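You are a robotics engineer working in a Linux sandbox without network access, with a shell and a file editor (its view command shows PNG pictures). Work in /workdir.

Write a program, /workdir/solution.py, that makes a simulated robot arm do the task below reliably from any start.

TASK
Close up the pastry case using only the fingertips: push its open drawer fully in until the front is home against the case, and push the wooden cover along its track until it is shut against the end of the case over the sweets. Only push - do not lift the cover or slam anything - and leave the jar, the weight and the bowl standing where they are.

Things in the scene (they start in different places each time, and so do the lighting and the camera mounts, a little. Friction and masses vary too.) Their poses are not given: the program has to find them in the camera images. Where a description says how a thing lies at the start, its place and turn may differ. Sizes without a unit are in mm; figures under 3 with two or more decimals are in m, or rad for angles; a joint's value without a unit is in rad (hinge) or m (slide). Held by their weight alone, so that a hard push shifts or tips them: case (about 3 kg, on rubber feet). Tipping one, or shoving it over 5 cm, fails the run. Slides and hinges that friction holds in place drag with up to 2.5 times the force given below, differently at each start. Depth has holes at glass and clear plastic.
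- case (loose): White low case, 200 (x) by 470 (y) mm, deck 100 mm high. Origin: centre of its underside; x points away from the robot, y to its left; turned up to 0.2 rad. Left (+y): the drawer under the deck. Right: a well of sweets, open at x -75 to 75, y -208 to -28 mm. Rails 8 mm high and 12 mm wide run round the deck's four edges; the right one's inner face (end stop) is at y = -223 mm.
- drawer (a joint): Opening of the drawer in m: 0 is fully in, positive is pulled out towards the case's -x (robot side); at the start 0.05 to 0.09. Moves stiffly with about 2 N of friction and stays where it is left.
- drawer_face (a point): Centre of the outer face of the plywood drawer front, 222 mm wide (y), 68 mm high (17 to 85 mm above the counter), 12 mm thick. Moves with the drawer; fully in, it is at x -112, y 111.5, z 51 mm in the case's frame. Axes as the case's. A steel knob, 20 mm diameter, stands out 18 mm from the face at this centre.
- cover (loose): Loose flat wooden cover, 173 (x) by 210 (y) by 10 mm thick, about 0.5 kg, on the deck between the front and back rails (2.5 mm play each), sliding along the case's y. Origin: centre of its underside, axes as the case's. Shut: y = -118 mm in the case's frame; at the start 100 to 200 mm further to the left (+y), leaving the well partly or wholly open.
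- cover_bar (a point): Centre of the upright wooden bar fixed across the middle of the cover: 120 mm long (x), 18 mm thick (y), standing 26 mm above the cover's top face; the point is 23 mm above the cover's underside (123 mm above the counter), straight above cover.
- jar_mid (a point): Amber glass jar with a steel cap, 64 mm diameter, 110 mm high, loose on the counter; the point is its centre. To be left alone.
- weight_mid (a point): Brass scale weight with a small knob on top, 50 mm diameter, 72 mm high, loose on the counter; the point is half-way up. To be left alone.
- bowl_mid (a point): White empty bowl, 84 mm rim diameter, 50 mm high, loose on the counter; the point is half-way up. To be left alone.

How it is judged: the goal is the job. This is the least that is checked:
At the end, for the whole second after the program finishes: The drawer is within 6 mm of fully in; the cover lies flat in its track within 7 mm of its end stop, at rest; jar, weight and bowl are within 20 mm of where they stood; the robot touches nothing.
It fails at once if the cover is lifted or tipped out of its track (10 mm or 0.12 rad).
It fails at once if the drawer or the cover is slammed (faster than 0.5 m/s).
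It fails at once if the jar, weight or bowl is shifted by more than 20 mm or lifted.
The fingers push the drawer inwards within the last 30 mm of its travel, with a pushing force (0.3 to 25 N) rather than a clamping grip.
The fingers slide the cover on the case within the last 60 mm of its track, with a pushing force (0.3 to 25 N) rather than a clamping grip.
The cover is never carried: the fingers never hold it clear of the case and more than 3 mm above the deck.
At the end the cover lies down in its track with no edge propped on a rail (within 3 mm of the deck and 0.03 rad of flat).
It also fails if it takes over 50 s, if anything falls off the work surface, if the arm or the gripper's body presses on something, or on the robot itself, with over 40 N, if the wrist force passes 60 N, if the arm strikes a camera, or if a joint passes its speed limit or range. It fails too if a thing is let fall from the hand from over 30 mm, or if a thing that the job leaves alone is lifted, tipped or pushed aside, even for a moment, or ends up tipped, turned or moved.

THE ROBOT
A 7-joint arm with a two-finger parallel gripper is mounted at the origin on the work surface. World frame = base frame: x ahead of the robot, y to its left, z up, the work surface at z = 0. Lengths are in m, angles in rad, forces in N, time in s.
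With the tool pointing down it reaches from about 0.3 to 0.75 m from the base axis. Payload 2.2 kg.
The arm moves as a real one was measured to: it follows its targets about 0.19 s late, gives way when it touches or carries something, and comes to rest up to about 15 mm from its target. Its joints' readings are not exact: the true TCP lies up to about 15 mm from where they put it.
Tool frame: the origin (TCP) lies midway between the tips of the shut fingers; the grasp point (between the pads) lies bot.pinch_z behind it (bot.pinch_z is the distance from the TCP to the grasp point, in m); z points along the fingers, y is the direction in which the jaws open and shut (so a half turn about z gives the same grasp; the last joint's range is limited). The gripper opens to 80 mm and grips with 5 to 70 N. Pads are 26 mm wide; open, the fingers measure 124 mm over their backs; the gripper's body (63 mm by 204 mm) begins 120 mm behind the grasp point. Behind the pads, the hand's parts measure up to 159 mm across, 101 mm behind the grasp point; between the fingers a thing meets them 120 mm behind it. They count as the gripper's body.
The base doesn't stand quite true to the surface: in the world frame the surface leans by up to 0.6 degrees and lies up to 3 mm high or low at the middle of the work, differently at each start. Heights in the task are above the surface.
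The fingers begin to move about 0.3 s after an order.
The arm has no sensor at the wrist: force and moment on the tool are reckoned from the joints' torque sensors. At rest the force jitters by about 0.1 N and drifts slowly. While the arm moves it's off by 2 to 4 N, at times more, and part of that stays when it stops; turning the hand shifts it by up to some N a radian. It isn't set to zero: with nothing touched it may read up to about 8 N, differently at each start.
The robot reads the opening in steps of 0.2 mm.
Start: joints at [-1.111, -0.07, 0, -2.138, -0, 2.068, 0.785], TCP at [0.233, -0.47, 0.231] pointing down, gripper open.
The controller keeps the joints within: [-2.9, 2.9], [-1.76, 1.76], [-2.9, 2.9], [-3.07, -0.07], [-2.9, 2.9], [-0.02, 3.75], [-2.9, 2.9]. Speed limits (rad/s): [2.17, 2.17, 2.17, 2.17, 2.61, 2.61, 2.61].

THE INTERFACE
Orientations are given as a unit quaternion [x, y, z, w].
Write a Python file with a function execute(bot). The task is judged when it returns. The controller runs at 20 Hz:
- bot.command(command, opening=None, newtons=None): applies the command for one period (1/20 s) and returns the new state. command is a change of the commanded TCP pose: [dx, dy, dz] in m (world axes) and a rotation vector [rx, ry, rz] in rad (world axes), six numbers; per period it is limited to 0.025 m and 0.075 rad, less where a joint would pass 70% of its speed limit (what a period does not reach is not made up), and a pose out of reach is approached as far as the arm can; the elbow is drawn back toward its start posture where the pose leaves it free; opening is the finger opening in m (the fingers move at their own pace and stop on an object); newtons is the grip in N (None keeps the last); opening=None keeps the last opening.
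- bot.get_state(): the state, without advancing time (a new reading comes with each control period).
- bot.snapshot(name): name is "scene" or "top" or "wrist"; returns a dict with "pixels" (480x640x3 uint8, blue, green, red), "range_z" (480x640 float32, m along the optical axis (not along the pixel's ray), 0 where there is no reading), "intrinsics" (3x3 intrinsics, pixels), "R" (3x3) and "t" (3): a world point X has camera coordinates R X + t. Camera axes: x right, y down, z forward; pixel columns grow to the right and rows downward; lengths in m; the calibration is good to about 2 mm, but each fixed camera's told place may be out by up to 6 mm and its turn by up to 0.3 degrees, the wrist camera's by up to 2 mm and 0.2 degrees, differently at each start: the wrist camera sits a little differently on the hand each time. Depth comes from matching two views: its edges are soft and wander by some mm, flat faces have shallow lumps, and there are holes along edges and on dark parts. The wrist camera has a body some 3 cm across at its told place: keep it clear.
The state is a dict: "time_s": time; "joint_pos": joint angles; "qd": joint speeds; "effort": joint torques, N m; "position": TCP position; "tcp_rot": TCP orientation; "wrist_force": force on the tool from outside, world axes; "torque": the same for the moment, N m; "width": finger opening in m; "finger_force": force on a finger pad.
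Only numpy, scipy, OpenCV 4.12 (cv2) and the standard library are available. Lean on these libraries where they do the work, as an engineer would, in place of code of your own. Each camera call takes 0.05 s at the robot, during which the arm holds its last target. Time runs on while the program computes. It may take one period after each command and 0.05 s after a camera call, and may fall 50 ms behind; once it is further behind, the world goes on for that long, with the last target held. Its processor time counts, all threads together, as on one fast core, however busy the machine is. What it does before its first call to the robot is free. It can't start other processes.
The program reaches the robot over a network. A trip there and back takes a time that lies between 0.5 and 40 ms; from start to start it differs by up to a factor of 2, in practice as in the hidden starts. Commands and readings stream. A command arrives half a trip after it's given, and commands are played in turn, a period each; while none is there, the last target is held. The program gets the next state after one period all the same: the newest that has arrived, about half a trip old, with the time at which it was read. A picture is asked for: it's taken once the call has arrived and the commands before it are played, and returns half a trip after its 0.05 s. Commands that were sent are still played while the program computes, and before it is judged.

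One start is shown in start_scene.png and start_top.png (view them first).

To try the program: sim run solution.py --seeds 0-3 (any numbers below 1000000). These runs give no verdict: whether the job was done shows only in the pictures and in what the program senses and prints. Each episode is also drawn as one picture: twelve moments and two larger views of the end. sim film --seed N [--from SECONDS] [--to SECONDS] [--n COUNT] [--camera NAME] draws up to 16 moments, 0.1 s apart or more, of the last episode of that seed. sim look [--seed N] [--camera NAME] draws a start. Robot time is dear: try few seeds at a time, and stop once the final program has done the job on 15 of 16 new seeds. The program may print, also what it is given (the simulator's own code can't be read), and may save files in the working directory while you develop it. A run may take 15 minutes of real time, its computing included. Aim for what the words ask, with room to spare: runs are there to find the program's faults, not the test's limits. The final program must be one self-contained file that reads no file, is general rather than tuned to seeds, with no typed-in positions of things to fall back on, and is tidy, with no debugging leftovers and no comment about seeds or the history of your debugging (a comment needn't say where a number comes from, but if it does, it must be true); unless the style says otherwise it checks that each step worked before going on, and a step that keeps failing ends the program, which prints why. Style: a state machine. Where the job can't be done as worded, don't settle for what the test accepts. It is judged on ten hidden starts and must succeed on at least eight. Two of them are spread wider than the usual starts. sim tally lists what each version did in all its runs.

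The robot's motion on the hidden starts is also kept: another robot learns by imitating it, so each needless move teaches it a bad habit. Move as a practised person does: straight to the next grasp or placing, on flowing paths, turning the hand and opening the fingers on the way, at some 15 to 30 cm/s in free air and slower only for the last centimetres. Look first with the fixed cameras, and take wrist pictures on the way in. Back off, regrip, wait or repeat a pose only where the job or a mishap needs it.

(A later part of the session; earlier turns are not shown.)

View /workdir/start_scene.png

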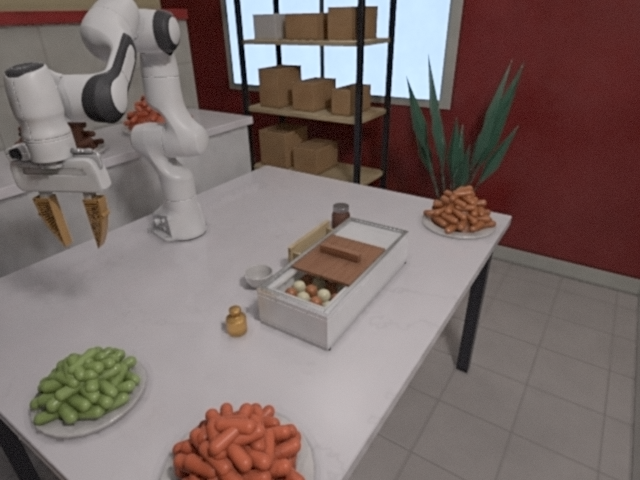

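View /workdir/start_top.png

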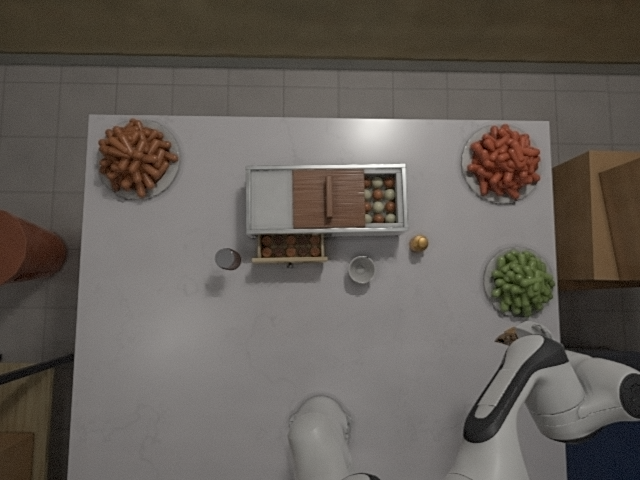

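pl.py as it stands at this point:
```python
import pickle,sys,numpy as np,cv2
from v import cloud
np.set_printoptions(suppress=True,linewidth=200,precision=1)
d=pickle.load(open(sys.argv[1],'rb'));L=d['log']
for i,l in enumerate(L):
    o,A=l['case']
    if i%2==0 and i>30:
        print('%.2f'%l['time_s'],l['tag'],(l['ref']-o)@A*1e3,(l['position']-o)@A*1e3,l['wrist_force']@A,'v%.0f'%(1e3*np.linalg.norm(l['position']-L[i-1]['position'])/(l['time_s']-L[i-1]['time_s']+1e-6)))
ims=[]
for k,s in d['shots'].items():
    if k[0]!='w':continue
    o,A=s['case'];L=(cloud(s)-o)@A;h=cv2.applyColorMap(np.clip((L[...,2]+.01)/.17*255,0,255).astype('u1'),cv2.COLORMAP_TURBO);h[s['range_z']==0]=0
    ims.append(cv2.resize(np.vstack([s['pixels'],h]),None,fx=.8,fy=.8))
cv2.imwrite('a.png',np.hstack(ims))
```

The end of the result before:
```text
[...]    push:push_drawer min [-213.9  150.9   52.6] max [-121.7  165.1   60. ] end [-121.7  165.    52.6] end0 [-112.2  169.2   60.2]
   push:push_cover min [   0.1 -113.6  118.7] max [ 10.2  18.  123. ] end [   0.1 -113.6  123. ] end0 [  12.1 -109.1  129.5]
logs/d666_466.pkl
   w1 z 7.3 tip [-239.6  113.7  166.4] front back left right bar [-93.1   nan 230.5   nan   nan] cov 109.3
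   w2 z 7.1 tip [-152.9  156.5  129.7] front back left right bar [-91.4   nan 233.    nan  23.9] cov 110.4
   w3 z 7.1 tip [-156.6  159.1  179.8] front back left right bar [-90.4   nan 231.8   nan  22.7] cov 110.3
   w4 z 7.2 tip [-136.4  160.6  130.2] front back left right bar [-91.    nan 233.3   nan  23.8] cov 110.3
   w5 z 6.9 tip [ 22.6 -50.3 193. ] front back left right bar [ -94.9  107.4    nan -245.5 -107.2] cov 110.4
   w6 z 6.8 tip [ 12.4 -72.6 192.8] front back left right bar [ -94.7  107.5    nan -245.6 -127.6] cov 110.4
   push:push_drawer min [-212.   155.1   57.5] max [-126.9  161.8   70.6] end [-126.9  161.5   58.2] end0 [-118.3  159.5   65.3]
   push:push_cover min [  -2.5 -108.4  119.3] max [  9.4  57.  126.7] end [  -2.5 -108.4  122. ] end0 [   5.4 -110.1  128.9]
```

```bash
cd /workdir; sim film --seed 7 --from 3 --to 11 --n 16; python3 pl.py logs/d560_551.pkl | sed -n '12,200p'
```

View /workdir/pics/film_14_5.png

```text
picture: /workdir/pics/part_0_7.png
2.83 glide:reach_drawer [-235.5  122.   160.1] [-238.9   66.4  175.4] [ 0.1 -2.1  0.5] v229
2.92 glide:reach_drawer [-234.7  136.5  155. ] [-237.4   88.2  171.4] [-0.5 -2.9 -0.1] v220
3.12 glide:push_drawer [-242.9  144.5  135.4] [-246.3  119.7  153.8] [-0.3 -1.5 -0.2] v146
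3.23 glide:push_drawer [-240.9  151.5  116.8] [-245.8  128.3  149.5] [-0.7 -2.8  1.6] v87
3.33 glide:push_drawer [-238.9  155.3   97.4] [-242.2  135.5  142.4] [ 0.1 -2.3  1.4] v119
3.42 glide:push_drawer [-235.3  158.1   79. ] [-239.6  143.2  129.6] [-0.3 -1.5  1. ] v161
3.52 glide:push_drawer [-228.5  160.3   64.9] [-237.4  149.4  113. ] [-1.4 -1.5  1.1] v183
3.62 glide:push_drawer [-218.   161.4   57.7] [-234.3  151.8   94.7] [ 0.2 -1.3 -0.3] v186
3.73 push:push_drawer [-207.7  161.5   57. ] [-229.3  150.9   77.9] [-1.5 -3.1 -1. ] v172
3.83 push:push_drawer [-197.7  161.5   57. ] [-222.8  149.6   65.8] [-1.  -1.9 -0.7] v126
3.92 push:push_drawer [-187.7  161.5   57. ] [-213.9  150.9   60. ] [-1.5 -3.3  0.2] v106
4.03 push:push_drawer [-177.7  161.5   57. ] [-203.6  154.    58.2] [-1.  -1.8 -0.7] v112
4.12 push:push_drawer [-167.7  161.5   57. ] [-192.5  157.9   58.3] [-0.8 -3.1  0.2] v118
4.22 push:push_drawer [-157.7  161.5   57. ] [-182.  160.   58.] [-1.6 -2.9  0. ] v97
4.33 push:push_drawer [-147.7  161.5   57. ] [-172.9  160.8   56.7] [-4.3 -2.8  1.7] v92
4.42 push:push_drawer [-138.6  161.5   57. ] [-163.5  161.5   55.9] [-2.8 -3.6  0.9] v94
4.53 push:push_drawer [-132.2  161.5   57. ] [-154.2  161.9   55.3] [-3.2 -2.8  1.3] v93
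4.62 push:push_drawer [-128.1  161.5   57. ] [-145.5  162.3   54.9] [-2.6 -2.5  1.7] v85
4.72 push:push_drawer [-124.1  161.5   57. ] [-138.3  162.8   54.5] [-2.1 -3.3  1.6] v68
4.83 push:push_drawer [-120.1  161.5   57. ] [-133.1  163.7   53.9] [-2.7 -3.   1.7] v48
4.92 push:push_drawer [-116.1  161.5   57. ] [-129.3  164.5   53.4] [-2.1 -3.5  0.9] v37
5.03 push:push_drawer [-112.1  161.5   57. ] [-125.9  165.    53.2] [-2.8 -3.5  1.5] v33
5.12 push:push_drawer [-108.1  161.5   57. ] [-122.7  165.1   53.2] [-3.2 -2.8  1.5] v33
5.22 push:push_drawer [-104.1  161.5   57. ] [-122.   165.1   52.6] [-7.4 -3.6  3.1] v8
5.33 glide:check_drawer [-112.2  162.6   55.6] [-121.7  165.    52.6] [-10.1  -3.4   4.2] v1
5.42 glide:check_drawer [-132.4  164.5   53.2] [-121.3  165.1   52.6] [-7.8 -3.   2.9] v7
5.53 glide:check_drawer [-151.5  165.    56.7] [-122.3  165.6   51.9] [-0.3 -1.8 -0. ] v20
5.62 glide:check_drawer [-156.4  165.    76.4] [-127.4  167.8   49.7] [ 1.6 -3.   0.4] v79
5.72 glide:check_drawer [-156.4  165.    96.8] [-139.4  171.7   48.8] [-0.9 -2.2 -0.9] v133
5.83 glide:check_drawer [-153.4  165.   117.1] [-146.7  176.5   58. ] [-1.5 -1.9 -1.5] v138
5.92 glide:check_drawer [-148.1  165.   135.4] [-147.8  176.5   76.4] [-1.1 -1.3 -0.5] v202
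6.03 glide:check_drawer [-141.7  165.   150. ] [-145.4  173.1   99. ] [-0.2 -2.6  0.1] v236
6.22 glide:push_cover [-132.2  157.   160.1] [-138.6  167.4  140.3] [ 0.  -2.3  1. ] v182
6.32 glide:push_cover [-117.9  143.5  161.8] [-134.9  165.8  150.9] [-1.2 -0.9  1.5] v96
6.42 glide:push_cover [-104.1  129.4  161. ] [-128.5  159.7  156.9] [-1.  -1.2  0.9] v122
6.52 glide:push_cover [-90.7 115.1 158.9] [-117.8  146.8  161.3] [-0.6 -2.   1. ] v186
6.62 glide:push_cover [-77.3 100.9 156.2] [-105.5  131.1  163.5] [-0.6 -1.7  2.1] v203
6.72 glide:push_cover [-63.4  87.3 152.9] [-92.8 115.1 163.1] [-0.5 -2.  -0.4] v203
6.82 glide:push_cover [-49.   74.6 148.6] [-80.1  99.8 160.8] [ 0.5 -2.   1.2] v199
6.92 glide:push_cover [-33.6  63.7 142.8] [-67.2  85.5 157.5] [-0.8 -2.9  0.5] v195
7.02 glide:push_cover [-17.5  57.4 133.9] [-53.6  72.4 153.7] [-0.6 -2.4  0.3] v192
7.12 glide:push_cover [ -5.7  47.8 126.6] [-39.2  61.1 148.8] [ 0.1 -2.8  1.4] v189
7.22 glide:push_cover [ -0.9  34.9 123.6] [-24.3  52.7 142.1] [ 0.1 -1.4  1.2] v182
7.32 glide:push_cover [  0.   23.6 123. ] [-11.4  44.7 133.6] [ 0.4 -0.8  0.1] v171
7.42 push:push_cover [  0.   13.6 123. ] [ -2.5  34.6 125.6] [ 0.5 -1.1  0.2] v152
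7.52 push:push_cover [  0.    3.6 123. ] [  2.5  23.4 120.6] [-0.5 -2.4 -0.3] v126
7.62 push:push_cover [  0.   -6.4 123. ] [  4.7  12.9 118.9] [ 0.3 -1.7  0.6] v105
7.72 push:push_cover [  0.  -16.4 123. ] [  6.3   3.5 118.8] [-0.8 -1.6  0.9] v93
7.82 push:push_cover [  0.  -26.4 123. ] [  7.7  -5.5 118.7] [ 0.5 -0.8  0.2] v92
7.92 push:push_cover [  0.  -36.4 123. ] [  8.9 -13.6 118.8] [-1.1  0.2  0.3] v79
8.02 push:push_cover [  0.  -46.4 123. ] [  9.8 -21.8 119.1] [ 0.5 -0.4  0.4] v85
8.12 push:push_cover [  0.  -56.4 123. ] [ 10.2 -31.3 119.5] [-1.6 -0.8  0. ] v98
8.22 push:push_cover [  0.  -66.4 123. ] [  9.6 -41.7 119.9] [ 0.7 -1.8 -0.2] v107
8.32 push:push_cover [  0.  -76.4 123. ] [  8.3 -52.6 120.4] [-0.9 -1.6  1.2] v110
8.42 push:push_cover [  0.  -85.7 123. ] [  6.5 -63.3 120.9] [-0.1 -0.6  0.5] v109
8.52 push:push_cover [  0.  -92.1 123. ] [  4.8 -73.8 121.5] [ 0.4 -1.2  1.1] v105
8.62 push:push_cover [  0.  -96.1 123. ] [  3.2 -83.5 122. ] [-0.1 -1.3  0.2] v96
8.72 push:push_cover [   0.  -100.1  123. ] [  1.9 -91.2 122.4] [ 0.9 -1.2  0.1] v71
8.82 push:push_cover [   0.  -104.1  123. ] [  1.  -96.1 122.7] [ 0.3 -0.6 -0.5] v44
8.92 push:push_cover [   0.  -108.1  123. ] [  0.5 -99.4 122.9] [ 0.8 -0.4 -0.2] v31
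9.02 push:push_cover [   0.  -112.1  123. ] [   0.3 -102.4  123. ] [0.1 0.7 0.9] v30
9.12 push:push_cover [   0.  -116.1  123. ] [   0.2 -105.8  123. ] [-0.1 -0.1  0.3] v36
9.22 push:push_cover [   0.  -120.1  123. ] [   0.2 -109.8  123. ] [ 0.2 -0.8  0.5] v41
9.32 push:push_cover [   0.  -124.1  123. ] [   0.1 -113.5  123. ] [-0.2  3.4 -0.2] v32
9.42 push:push_cover [   0.  -128.1  123. ] [   0.1 -113.4  123. ] [-0.4  2.3  0. ] v3
9.52 push:push_cover [  -0.  -132.1  123. ] [   0.1 -113.5  123. ] [-0.7  3.8  0.7] v2
9.62 glide:check_cover [   0.  -124.2  123. ] [   0.1 -113.7  123. ] [-0.6  6.2  1. ] v2
9.72 glide:check_cover [   0.1 -104.5  123. ] [   0.1 -113.6  123. ] [-1.1  4.7  1.4] v3
9.82 glide:check_cover [  0.1 -88.  129.2] [   0.1 -112.4  123. ] [-0.4 -2.7  1. ] v16
9.92 glide:check_cover [  0.1 -83.6 146.1] [   0.1 -107.6  123. ] [ 0.4 -3.6  0.8] v65
10.02 glide:check_cover [  0.1 -81.5 160.6] [  0.2 -96.6 124.8] [ 0.5 -2.4 -0.6] v123
10.12 glide:check_cover [  0.1 -80.2 172.2] [  0.5 -86.  133.7] [-0.5 -1.2 -1.5] v145
10.22 glide:check_cover [  0.1 -79.4 180.9] [  1.9 -80.1 148.1] [-0.6 -1.1 -0.5] v160
10.32 glide:check_cover [  0.1 -78.9 186.7] [  3.3 -78.6 163.3] [ 0.1 -2.8  0.2] v149
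10.42 glide:check_cover [  0.1 -78.7 189.3] [  4.2 -78.3 175.6] [-0.1 -1.7  0.7] v112
```

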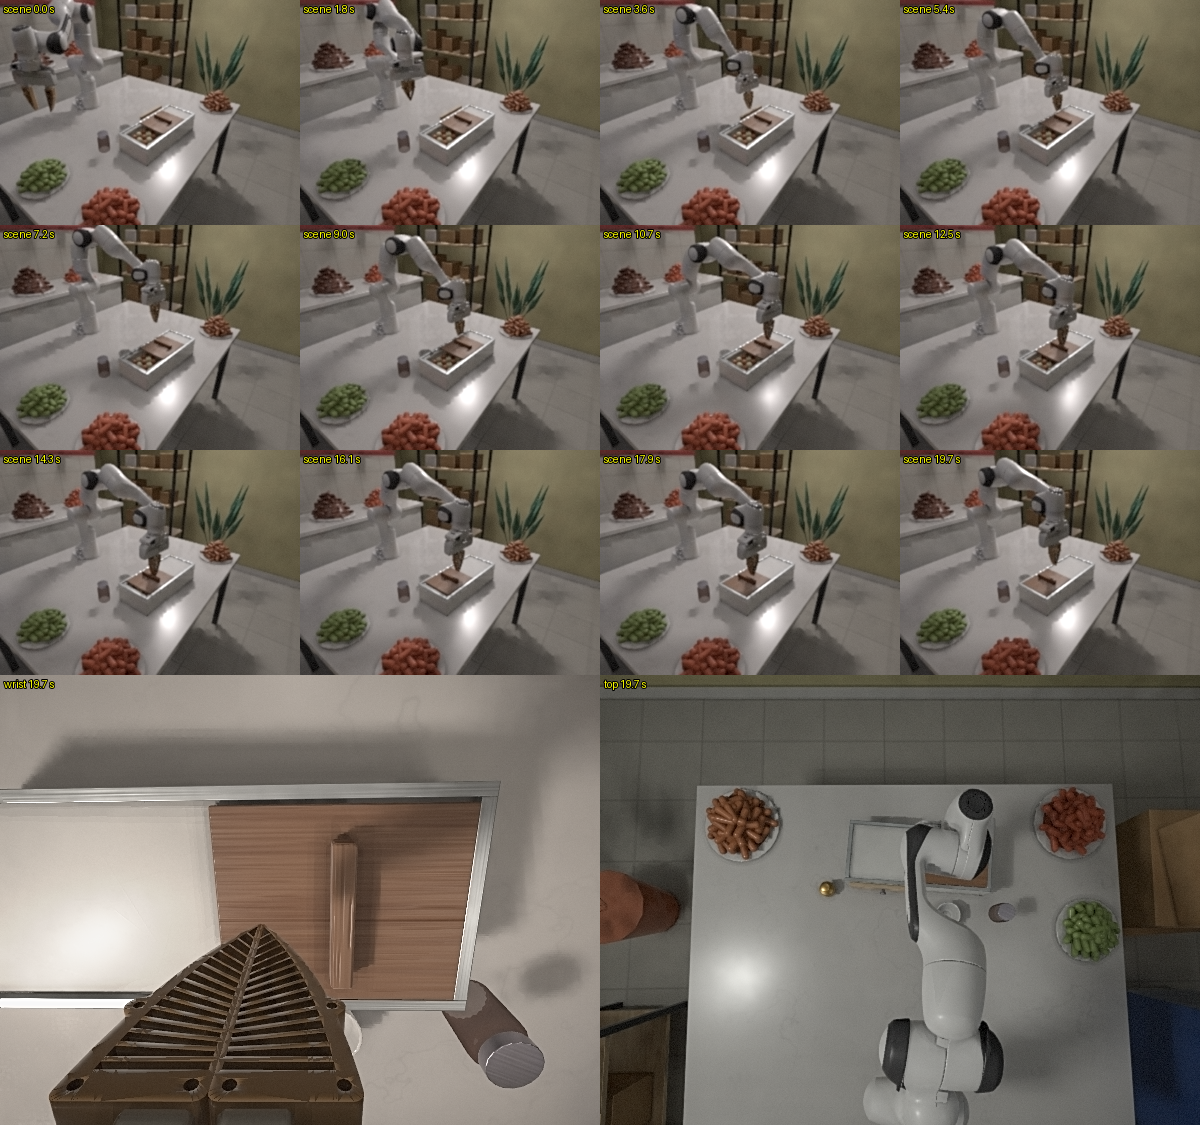

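View /workdir/pics/part_0_7.png

```bash
cd /workdir; sim run solution.py --seeds 100-107
```

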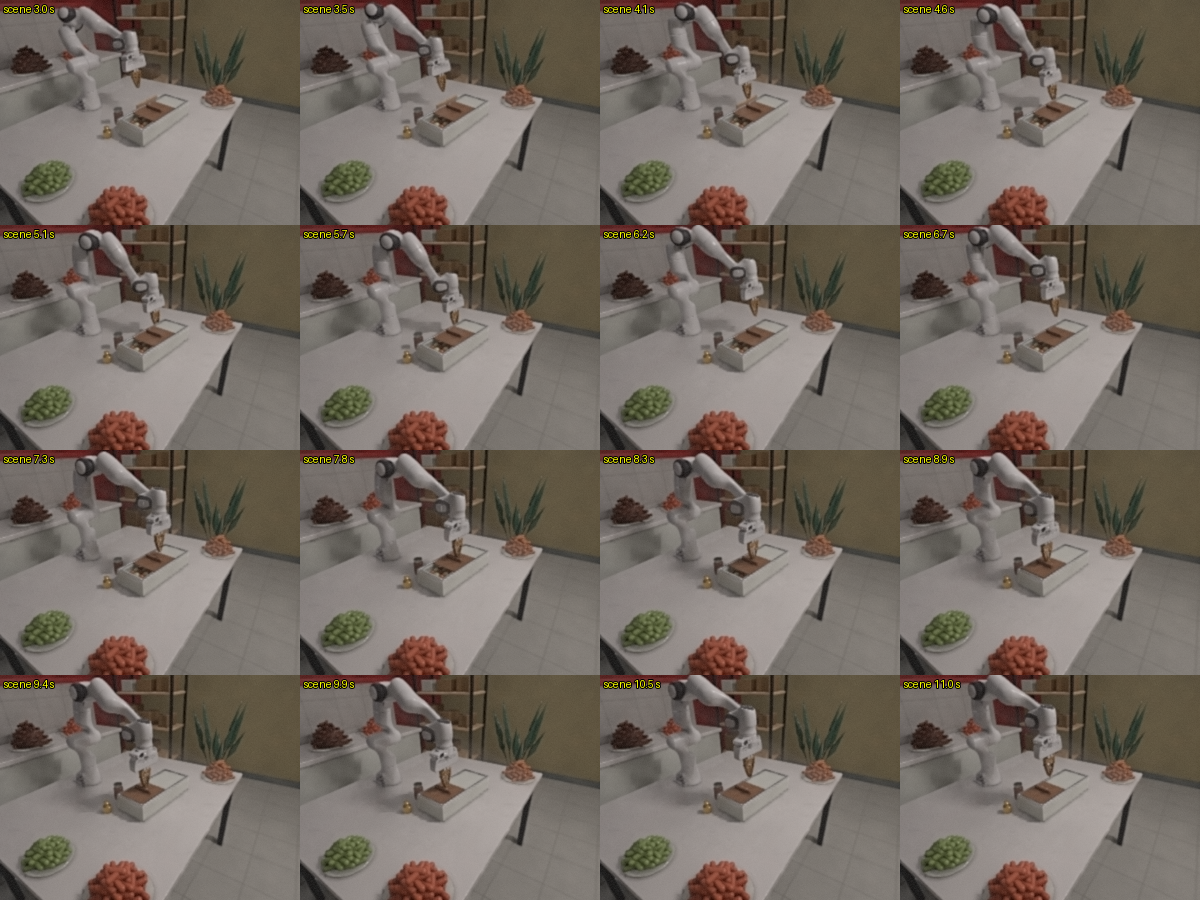

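```text
seed 100: ran (12.67 s)
  peaks (forces smoothed over 0.04 s; joint_speed as a share of its limit): {'wrist_N': 10.39, 'joint_speed': 0.41}
  printed:
    Drawer: 0.2 mm from home.
    Cover: 0.8 mm from its stop.
    The drawer is home and the cover is shut.
seed 101: ran (12.62 s)
  peaks (forces smoothed over 0.04 s; joint_speed as a share of its limit): {'wrist_N': 11.6, 'joint_speed': 0.37}
  printed:
    Drawer: -0.4 mm from home.
    Cover: 0.5 mm from its stop.
    The drawer is home and the cover is shut.
seed 102: ran (12.37 s)
  peaks (forces smoothed over 0.04 s; joint_speed as a share of its limit): {'wrist_N': 10.98, 'joint_speed': 0.32}
  printed:
    Drawer: -0.2 mm from home.
    Cover: -0.5 mm from its stop.
    The drawer is home and the cover is shut.
seed 103: ran (11.37 s)
  peaks (forces smoothed over 0.04 s; joint_speed as a share of its limit): {'wrist_N': 9.98, 'joint_speed': 0.43}
  printed:
    Drawer: 0.3 mm from home.
    Cover: -0.0 mm from its stop.
    The drawer is home and the cover is shut.
seed 104: ran (12.42 s)
  peaks (forces smoothed over 0.04 s; joint_speed as a share of its limit): {'wrist_N': 10.72, 'joint_speed': 0.32}
  printed:
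    Drawer: 0.2 mm from home.
    Cover: 1.1 mm from its stop.
    The drawer is home and the cover is shut.
seed 105: ran (12.27 s)
  peaks (forces smoothed over 0.04 s; joint_speed as a share of its limit): {'wrist_N': 11.58, 'joint_speed': 0.41}
  printed:
    Drawer: -0.5 mm from home.
    Cover: 1.8 mm from its stop.
    The drawer is home and the cover is shut.
seed 106: ran (12.05 s)
  peaks (forces smoothed over 0.04 s; joint_speed as a share of its limit): {'wrist_N': 10.42, 'joint_speed': 0.37}
  printed:
    Drawer: 0.1 mm from home.
    Cover: 0.3 mm from its stop.
    The drawer is home and the cover is shut.
seed 107: ran (11.51 s)
  peaks (forces smoothed over 0.04 s; joint_speed as a share of its limit): {'wrist_N': 11.6, 'joint_speed': 0.37}
  printed:
    Drawer: -0.1 mm from home.
    Cover: 1.9 mm from its stop.
    The drawer is home and the cover is shut.
seed 100 drawn, picture: /workdir/pics/film_24_100.png
seed 101 drawn, picture: /workdir/pics/film_24_101.png
seed 102 drawn, picture: /workdir/pics/film_24_102.png
seed 103 drawn, picture: /workdir/pics/film_24_103.png
seed 104 drawn, picture: /workdir/pics/film_24_104.png
seed 105 drawn, picture: /workdir/pics/film_24_105.png
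seed 106 drawn, picture: /workdir/pics/film_24_106.png
seed 107 drawn, picture: /workdir/pics/film_24_107.png
8 run
```

```bash
cd /workdir; sim run solution.py --seeds 108-115 | grep -v drawn; python3 - <<'E'
import cv2,glob,numpy as np
fs=[glob.glob('pics/film_*_%d.png'%s)[0] for s in range(100,116)]
for k in (0,1):
    t=[]
    for f in fs[8*k:8*k+8]:
        i=cv2.imread(f)
        t.append(np.hstack([np.vstack([i[:225,:300],i[450:675,900:]])[::1][:450,90:300], cv2.resize(i[675:,:600],(600,450))[:,150:560], i[675:,750:1100]]))
    cv2.imwrite('e%d.png'%k,np.vstack([np.hstack(t[j:j+2]) for j in range(0,8,2)]))
E
sim tally
```

View /workdir/e0.png

View /workdir/e1.png

```text
seed 108: ran (11.97 s)
  peaks (forces smoothed over 0.04 s; joint_speed as a share of its limit): {'wrist_N': 10.54, 'joint_speed': 0.35}
  printed:
    Drawer: -0.1 mm from home.
    Cover: 0.2 mm from its stop.
    The drawer is home and the cover is shut.
seed 109: ran (11.76 s)
  peaks (forces smoothed over 0.04 s; joint_speed as a share of its limit): {'wrist_N': 10.82, 'joint_speed': 0.37}
  printed:
    Drawer: 0.1 mm from home.
    Cover: 0.4 mm from its stop.
    The drawer is home and the cover is shut.
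seed 110: ran (11.67 s)
  peaks (forces smoothed over 0.04 s; joint_speed as a share of its limit): {'wrist_N': 11.27, 'joint_speed': 0.31}
  printed:
    Drawer: 0.8 mm from home.
    Cover: 1.1 mm from its stop.
    The drawer is home and the cover is shut.
seed 111: ran (12.42 s)
  peaks (forces smoothed over 0.04 s; joint_speed as a share of its limit): {'wrist_N': 11.01, 'joint_speed': 0.38}
  printed:
    Drawer: -0.3 mm from home.
    Cover: 1.9 mm from its stop.
    The drawer is home and the cover is shut.
seed 112: ran (12.13 s)
  peaks (forces smoothed over 0.04 s; joint_speed as a share of its limit): {'wrist_N': 14.49, 'joint_speed': 0.35}
  printed:
    Drawer: -0.2 mm from home.
    Cover: 0.5 mm from its stop.
    The drawer is home and the cover is shut.
seed 113: ran (11.88 s)
  peaks (forces smoothed over 0.04 s; joint_speed as a share of its limit): {'wrist_N': 10.78, 'joint_speed': 0.39}
  printed:
    Drawer: -0.3 mm from home.
    Cover: 1.5 mm from its stop.
    The drawer is home and the cover is shut.
seed 114: ran (11.28 s, 0.05 s of it while the program computed)
  peaks (forces smoothed over 0.04 s; joint_speed as a share of its limit): {'wrist_N': 10.91, 'joint_speed': 0.4}
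  printed:
    Drawer: -0.4 mm from home.
    Cover: 0.3 mm from its stop.
    The drawer is home and the cover is shut.
seed 115: ran (11.48 s)
  peaks (forces smoothed over 0.04 s; joint_speed as a share of its limit): {'wrist_N': 11.47, 'joint_speed': 0.46}
  printed:
    Drawer: -0.6 mm from home.
    Cover: 0.6 mm from its stop.
    The drawer is home and the cover is shut.
8 run
version 1, cap.py: 8 runs, on seeds 0-7; peak wrist force 0 N, highest fall 0 mm, largest shift of a thing to be left alone 0 mm
version 2, ex.py: 2 runs, on seeds 0-1; peak wrist force 14 N, highest fall 0 mm, largest shift of a thing to be left alone 0 mm
version 3, dev.py: 3 runs, on seeds 2-4; peak wrist force 12 N, highest fall 0 mm, largest shift of a thing to be left alone 0 mm
version 4, fault.py: 1 runs, on seeds 5; peak wrist force 11 N, highest fall 0 mm, largest shift of a thing to be left alone 0 mm
version 5, dev.py: 2 runs, on seeds 6-7; peak wrist force 10 N, highest fall 0 mm, largest shift of a thing to be left alone 0 mm
version 6, solution.py as it stands: 16 runs, on seeds 100-115; peak wrist force 14 N, highest fall 0 mm, largest shift of a thing to be left alone 0 mm
```

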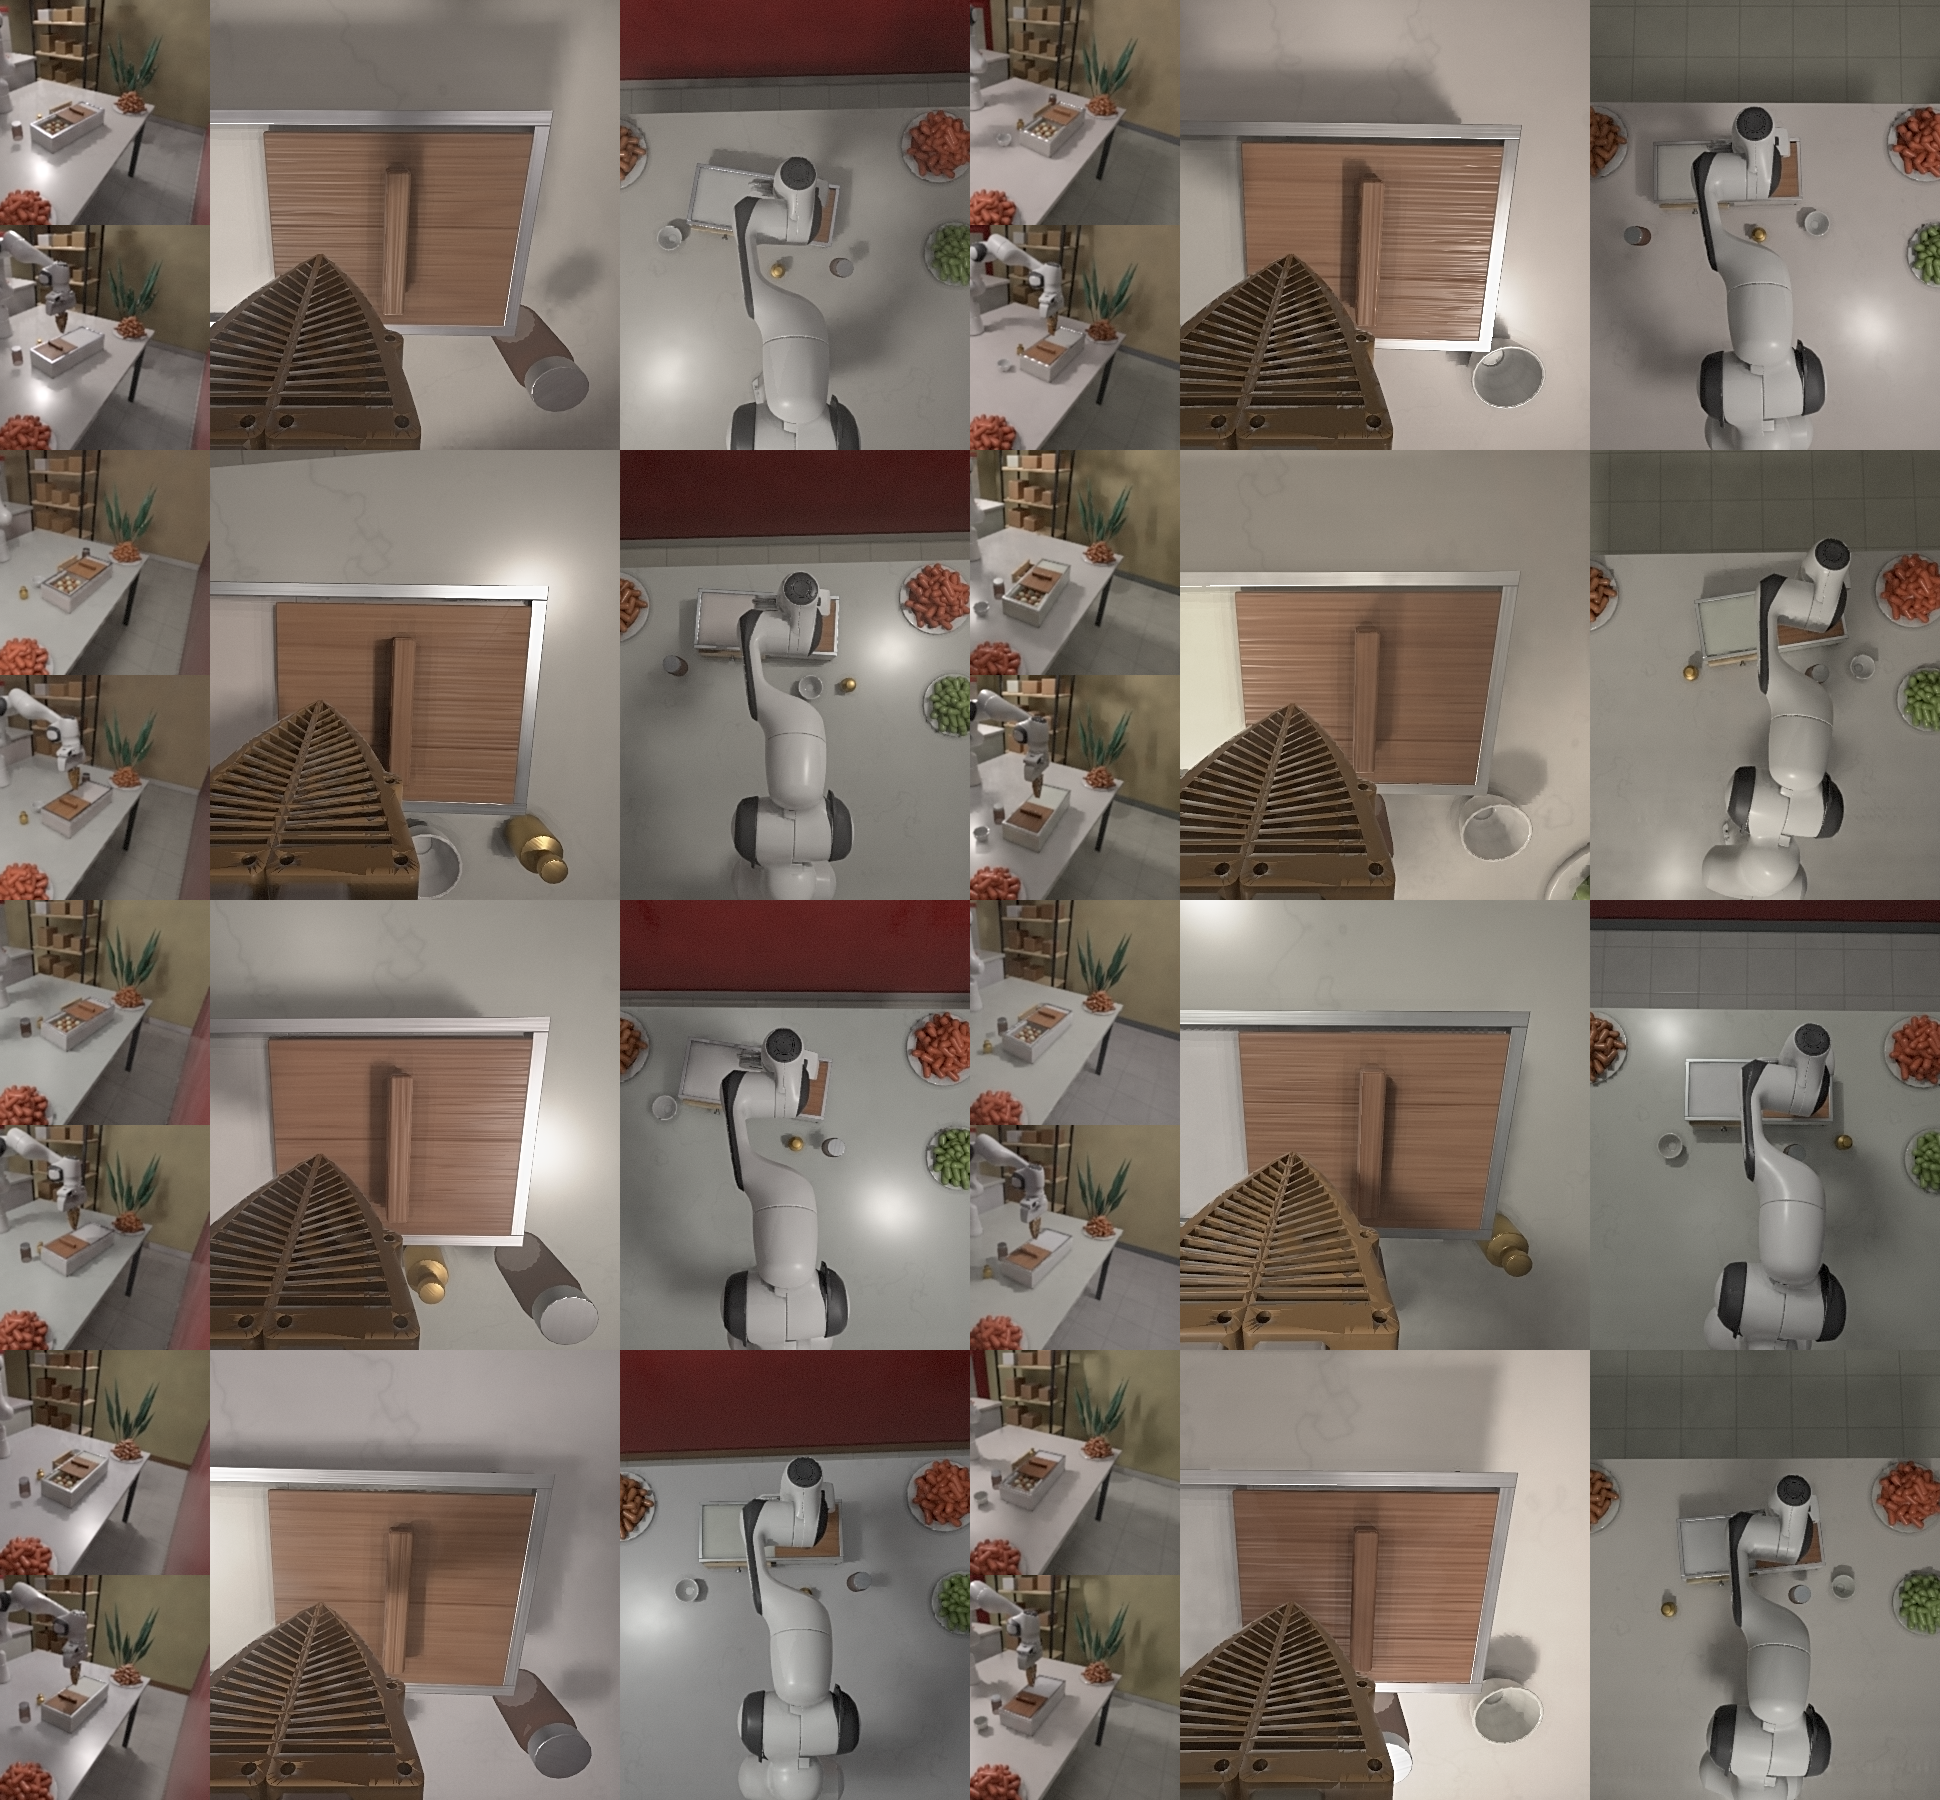

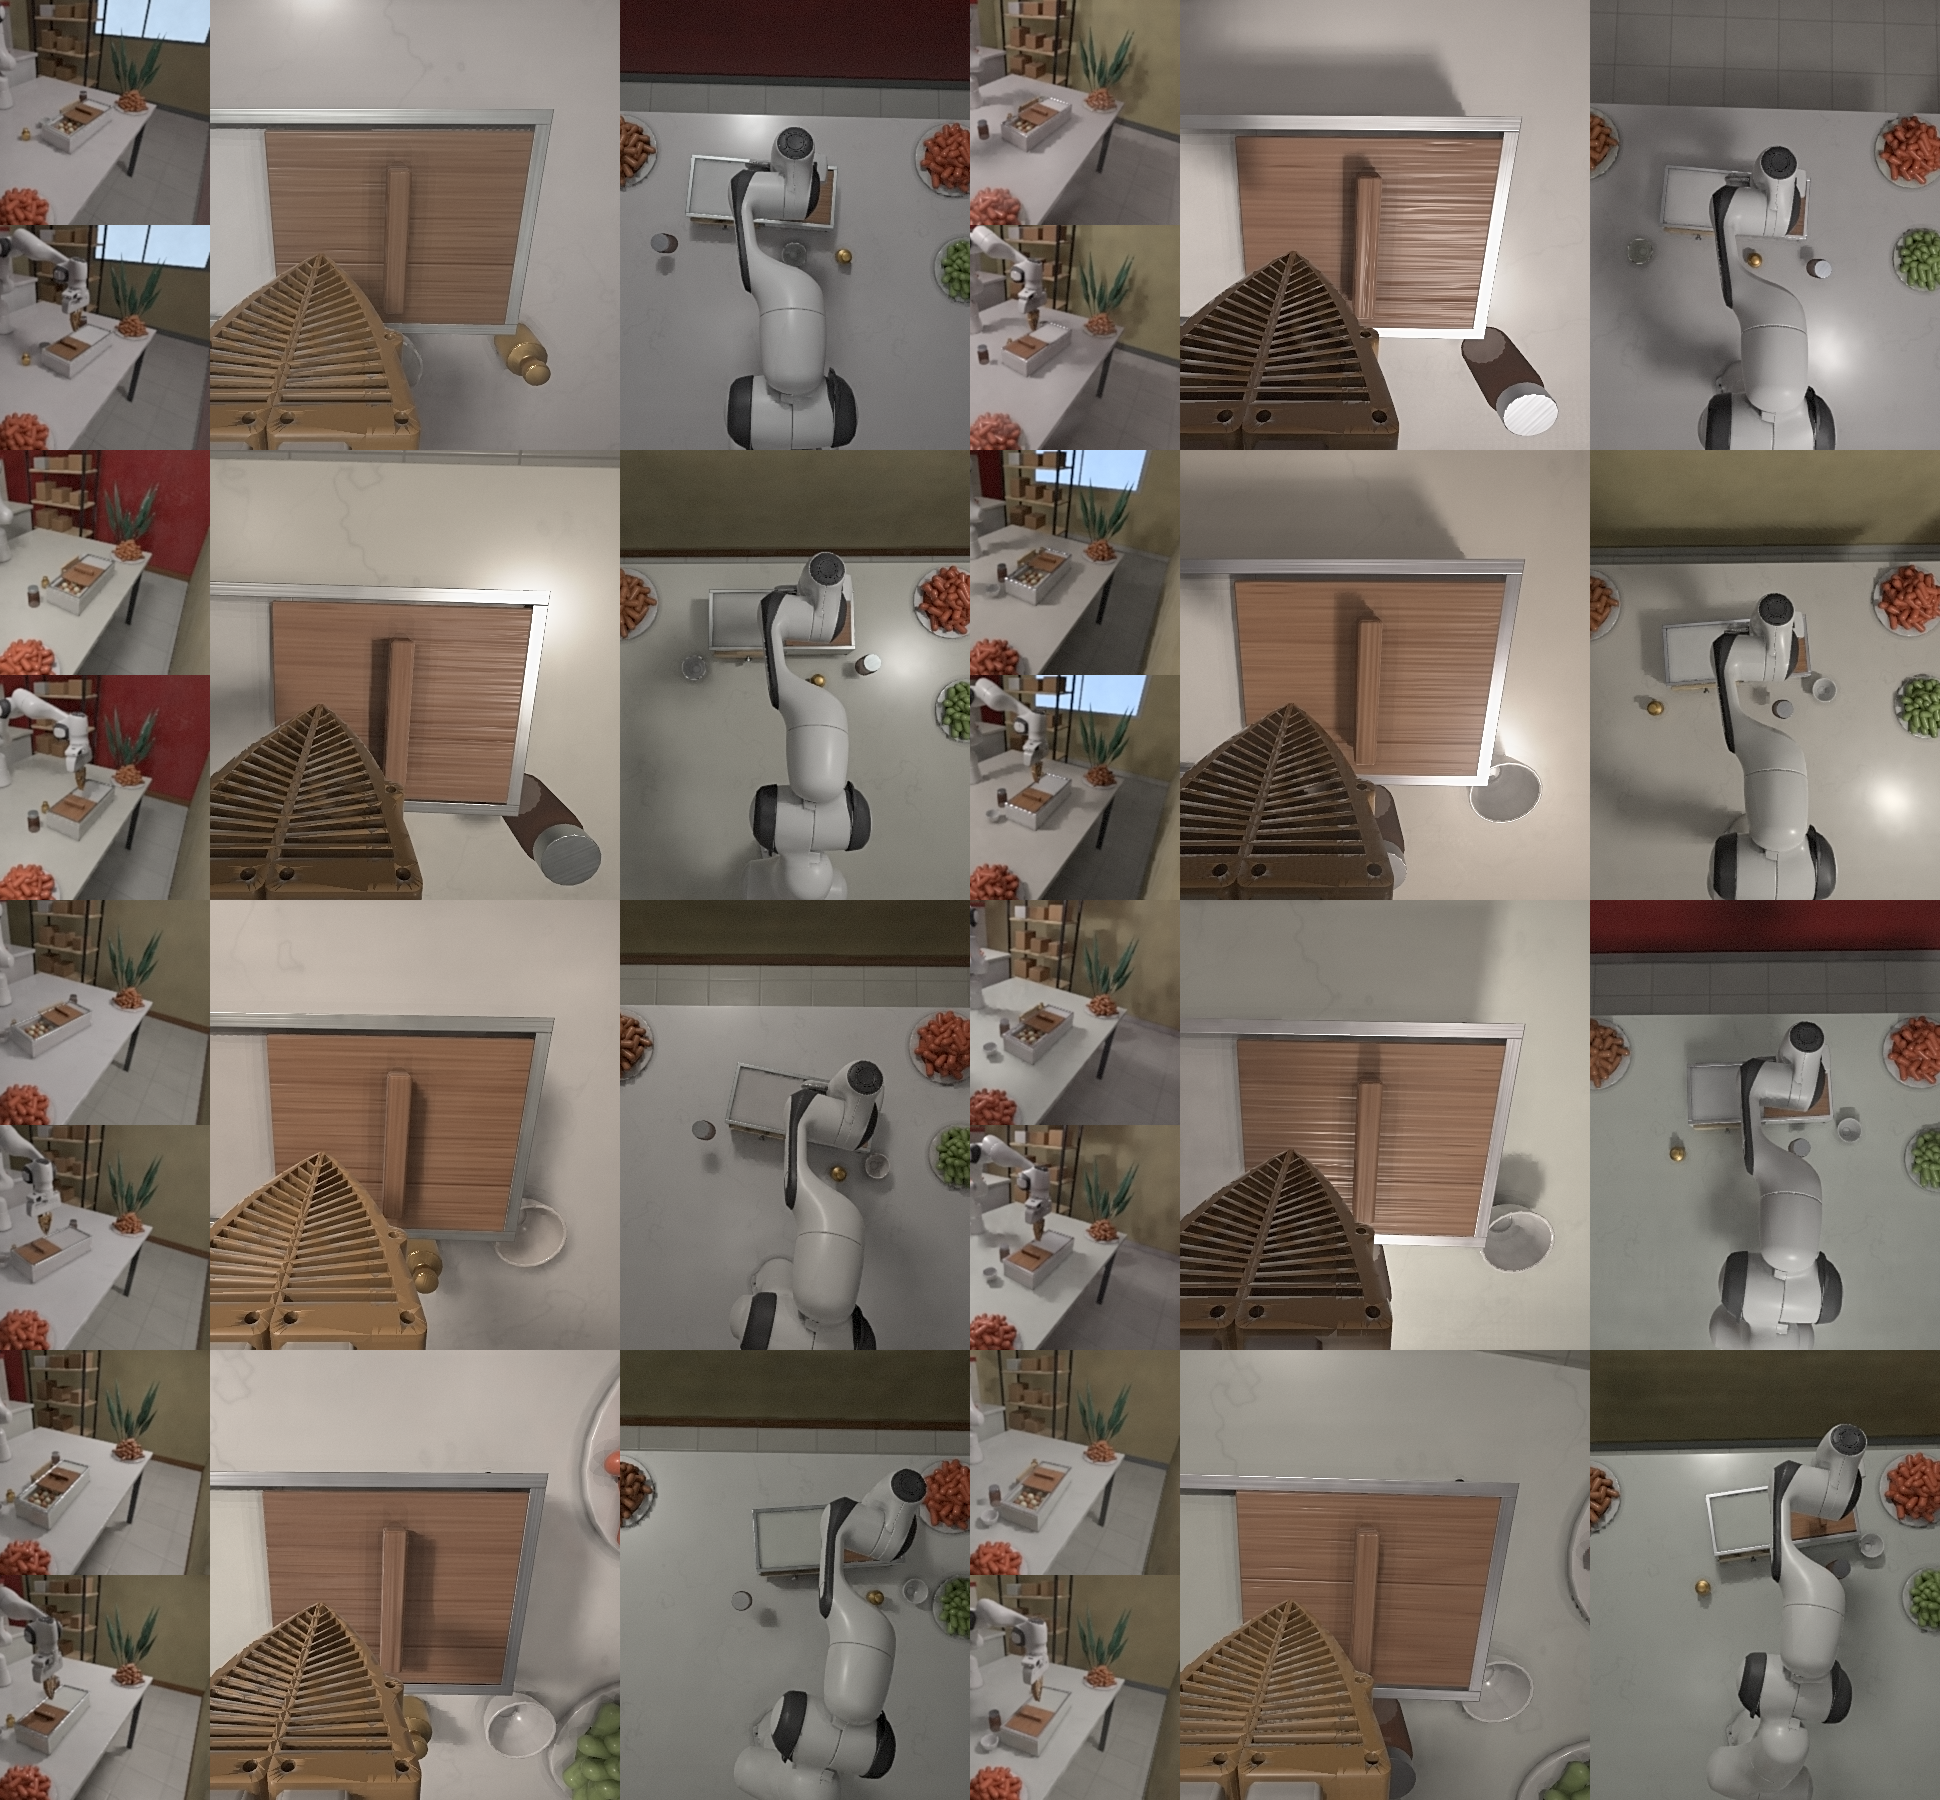

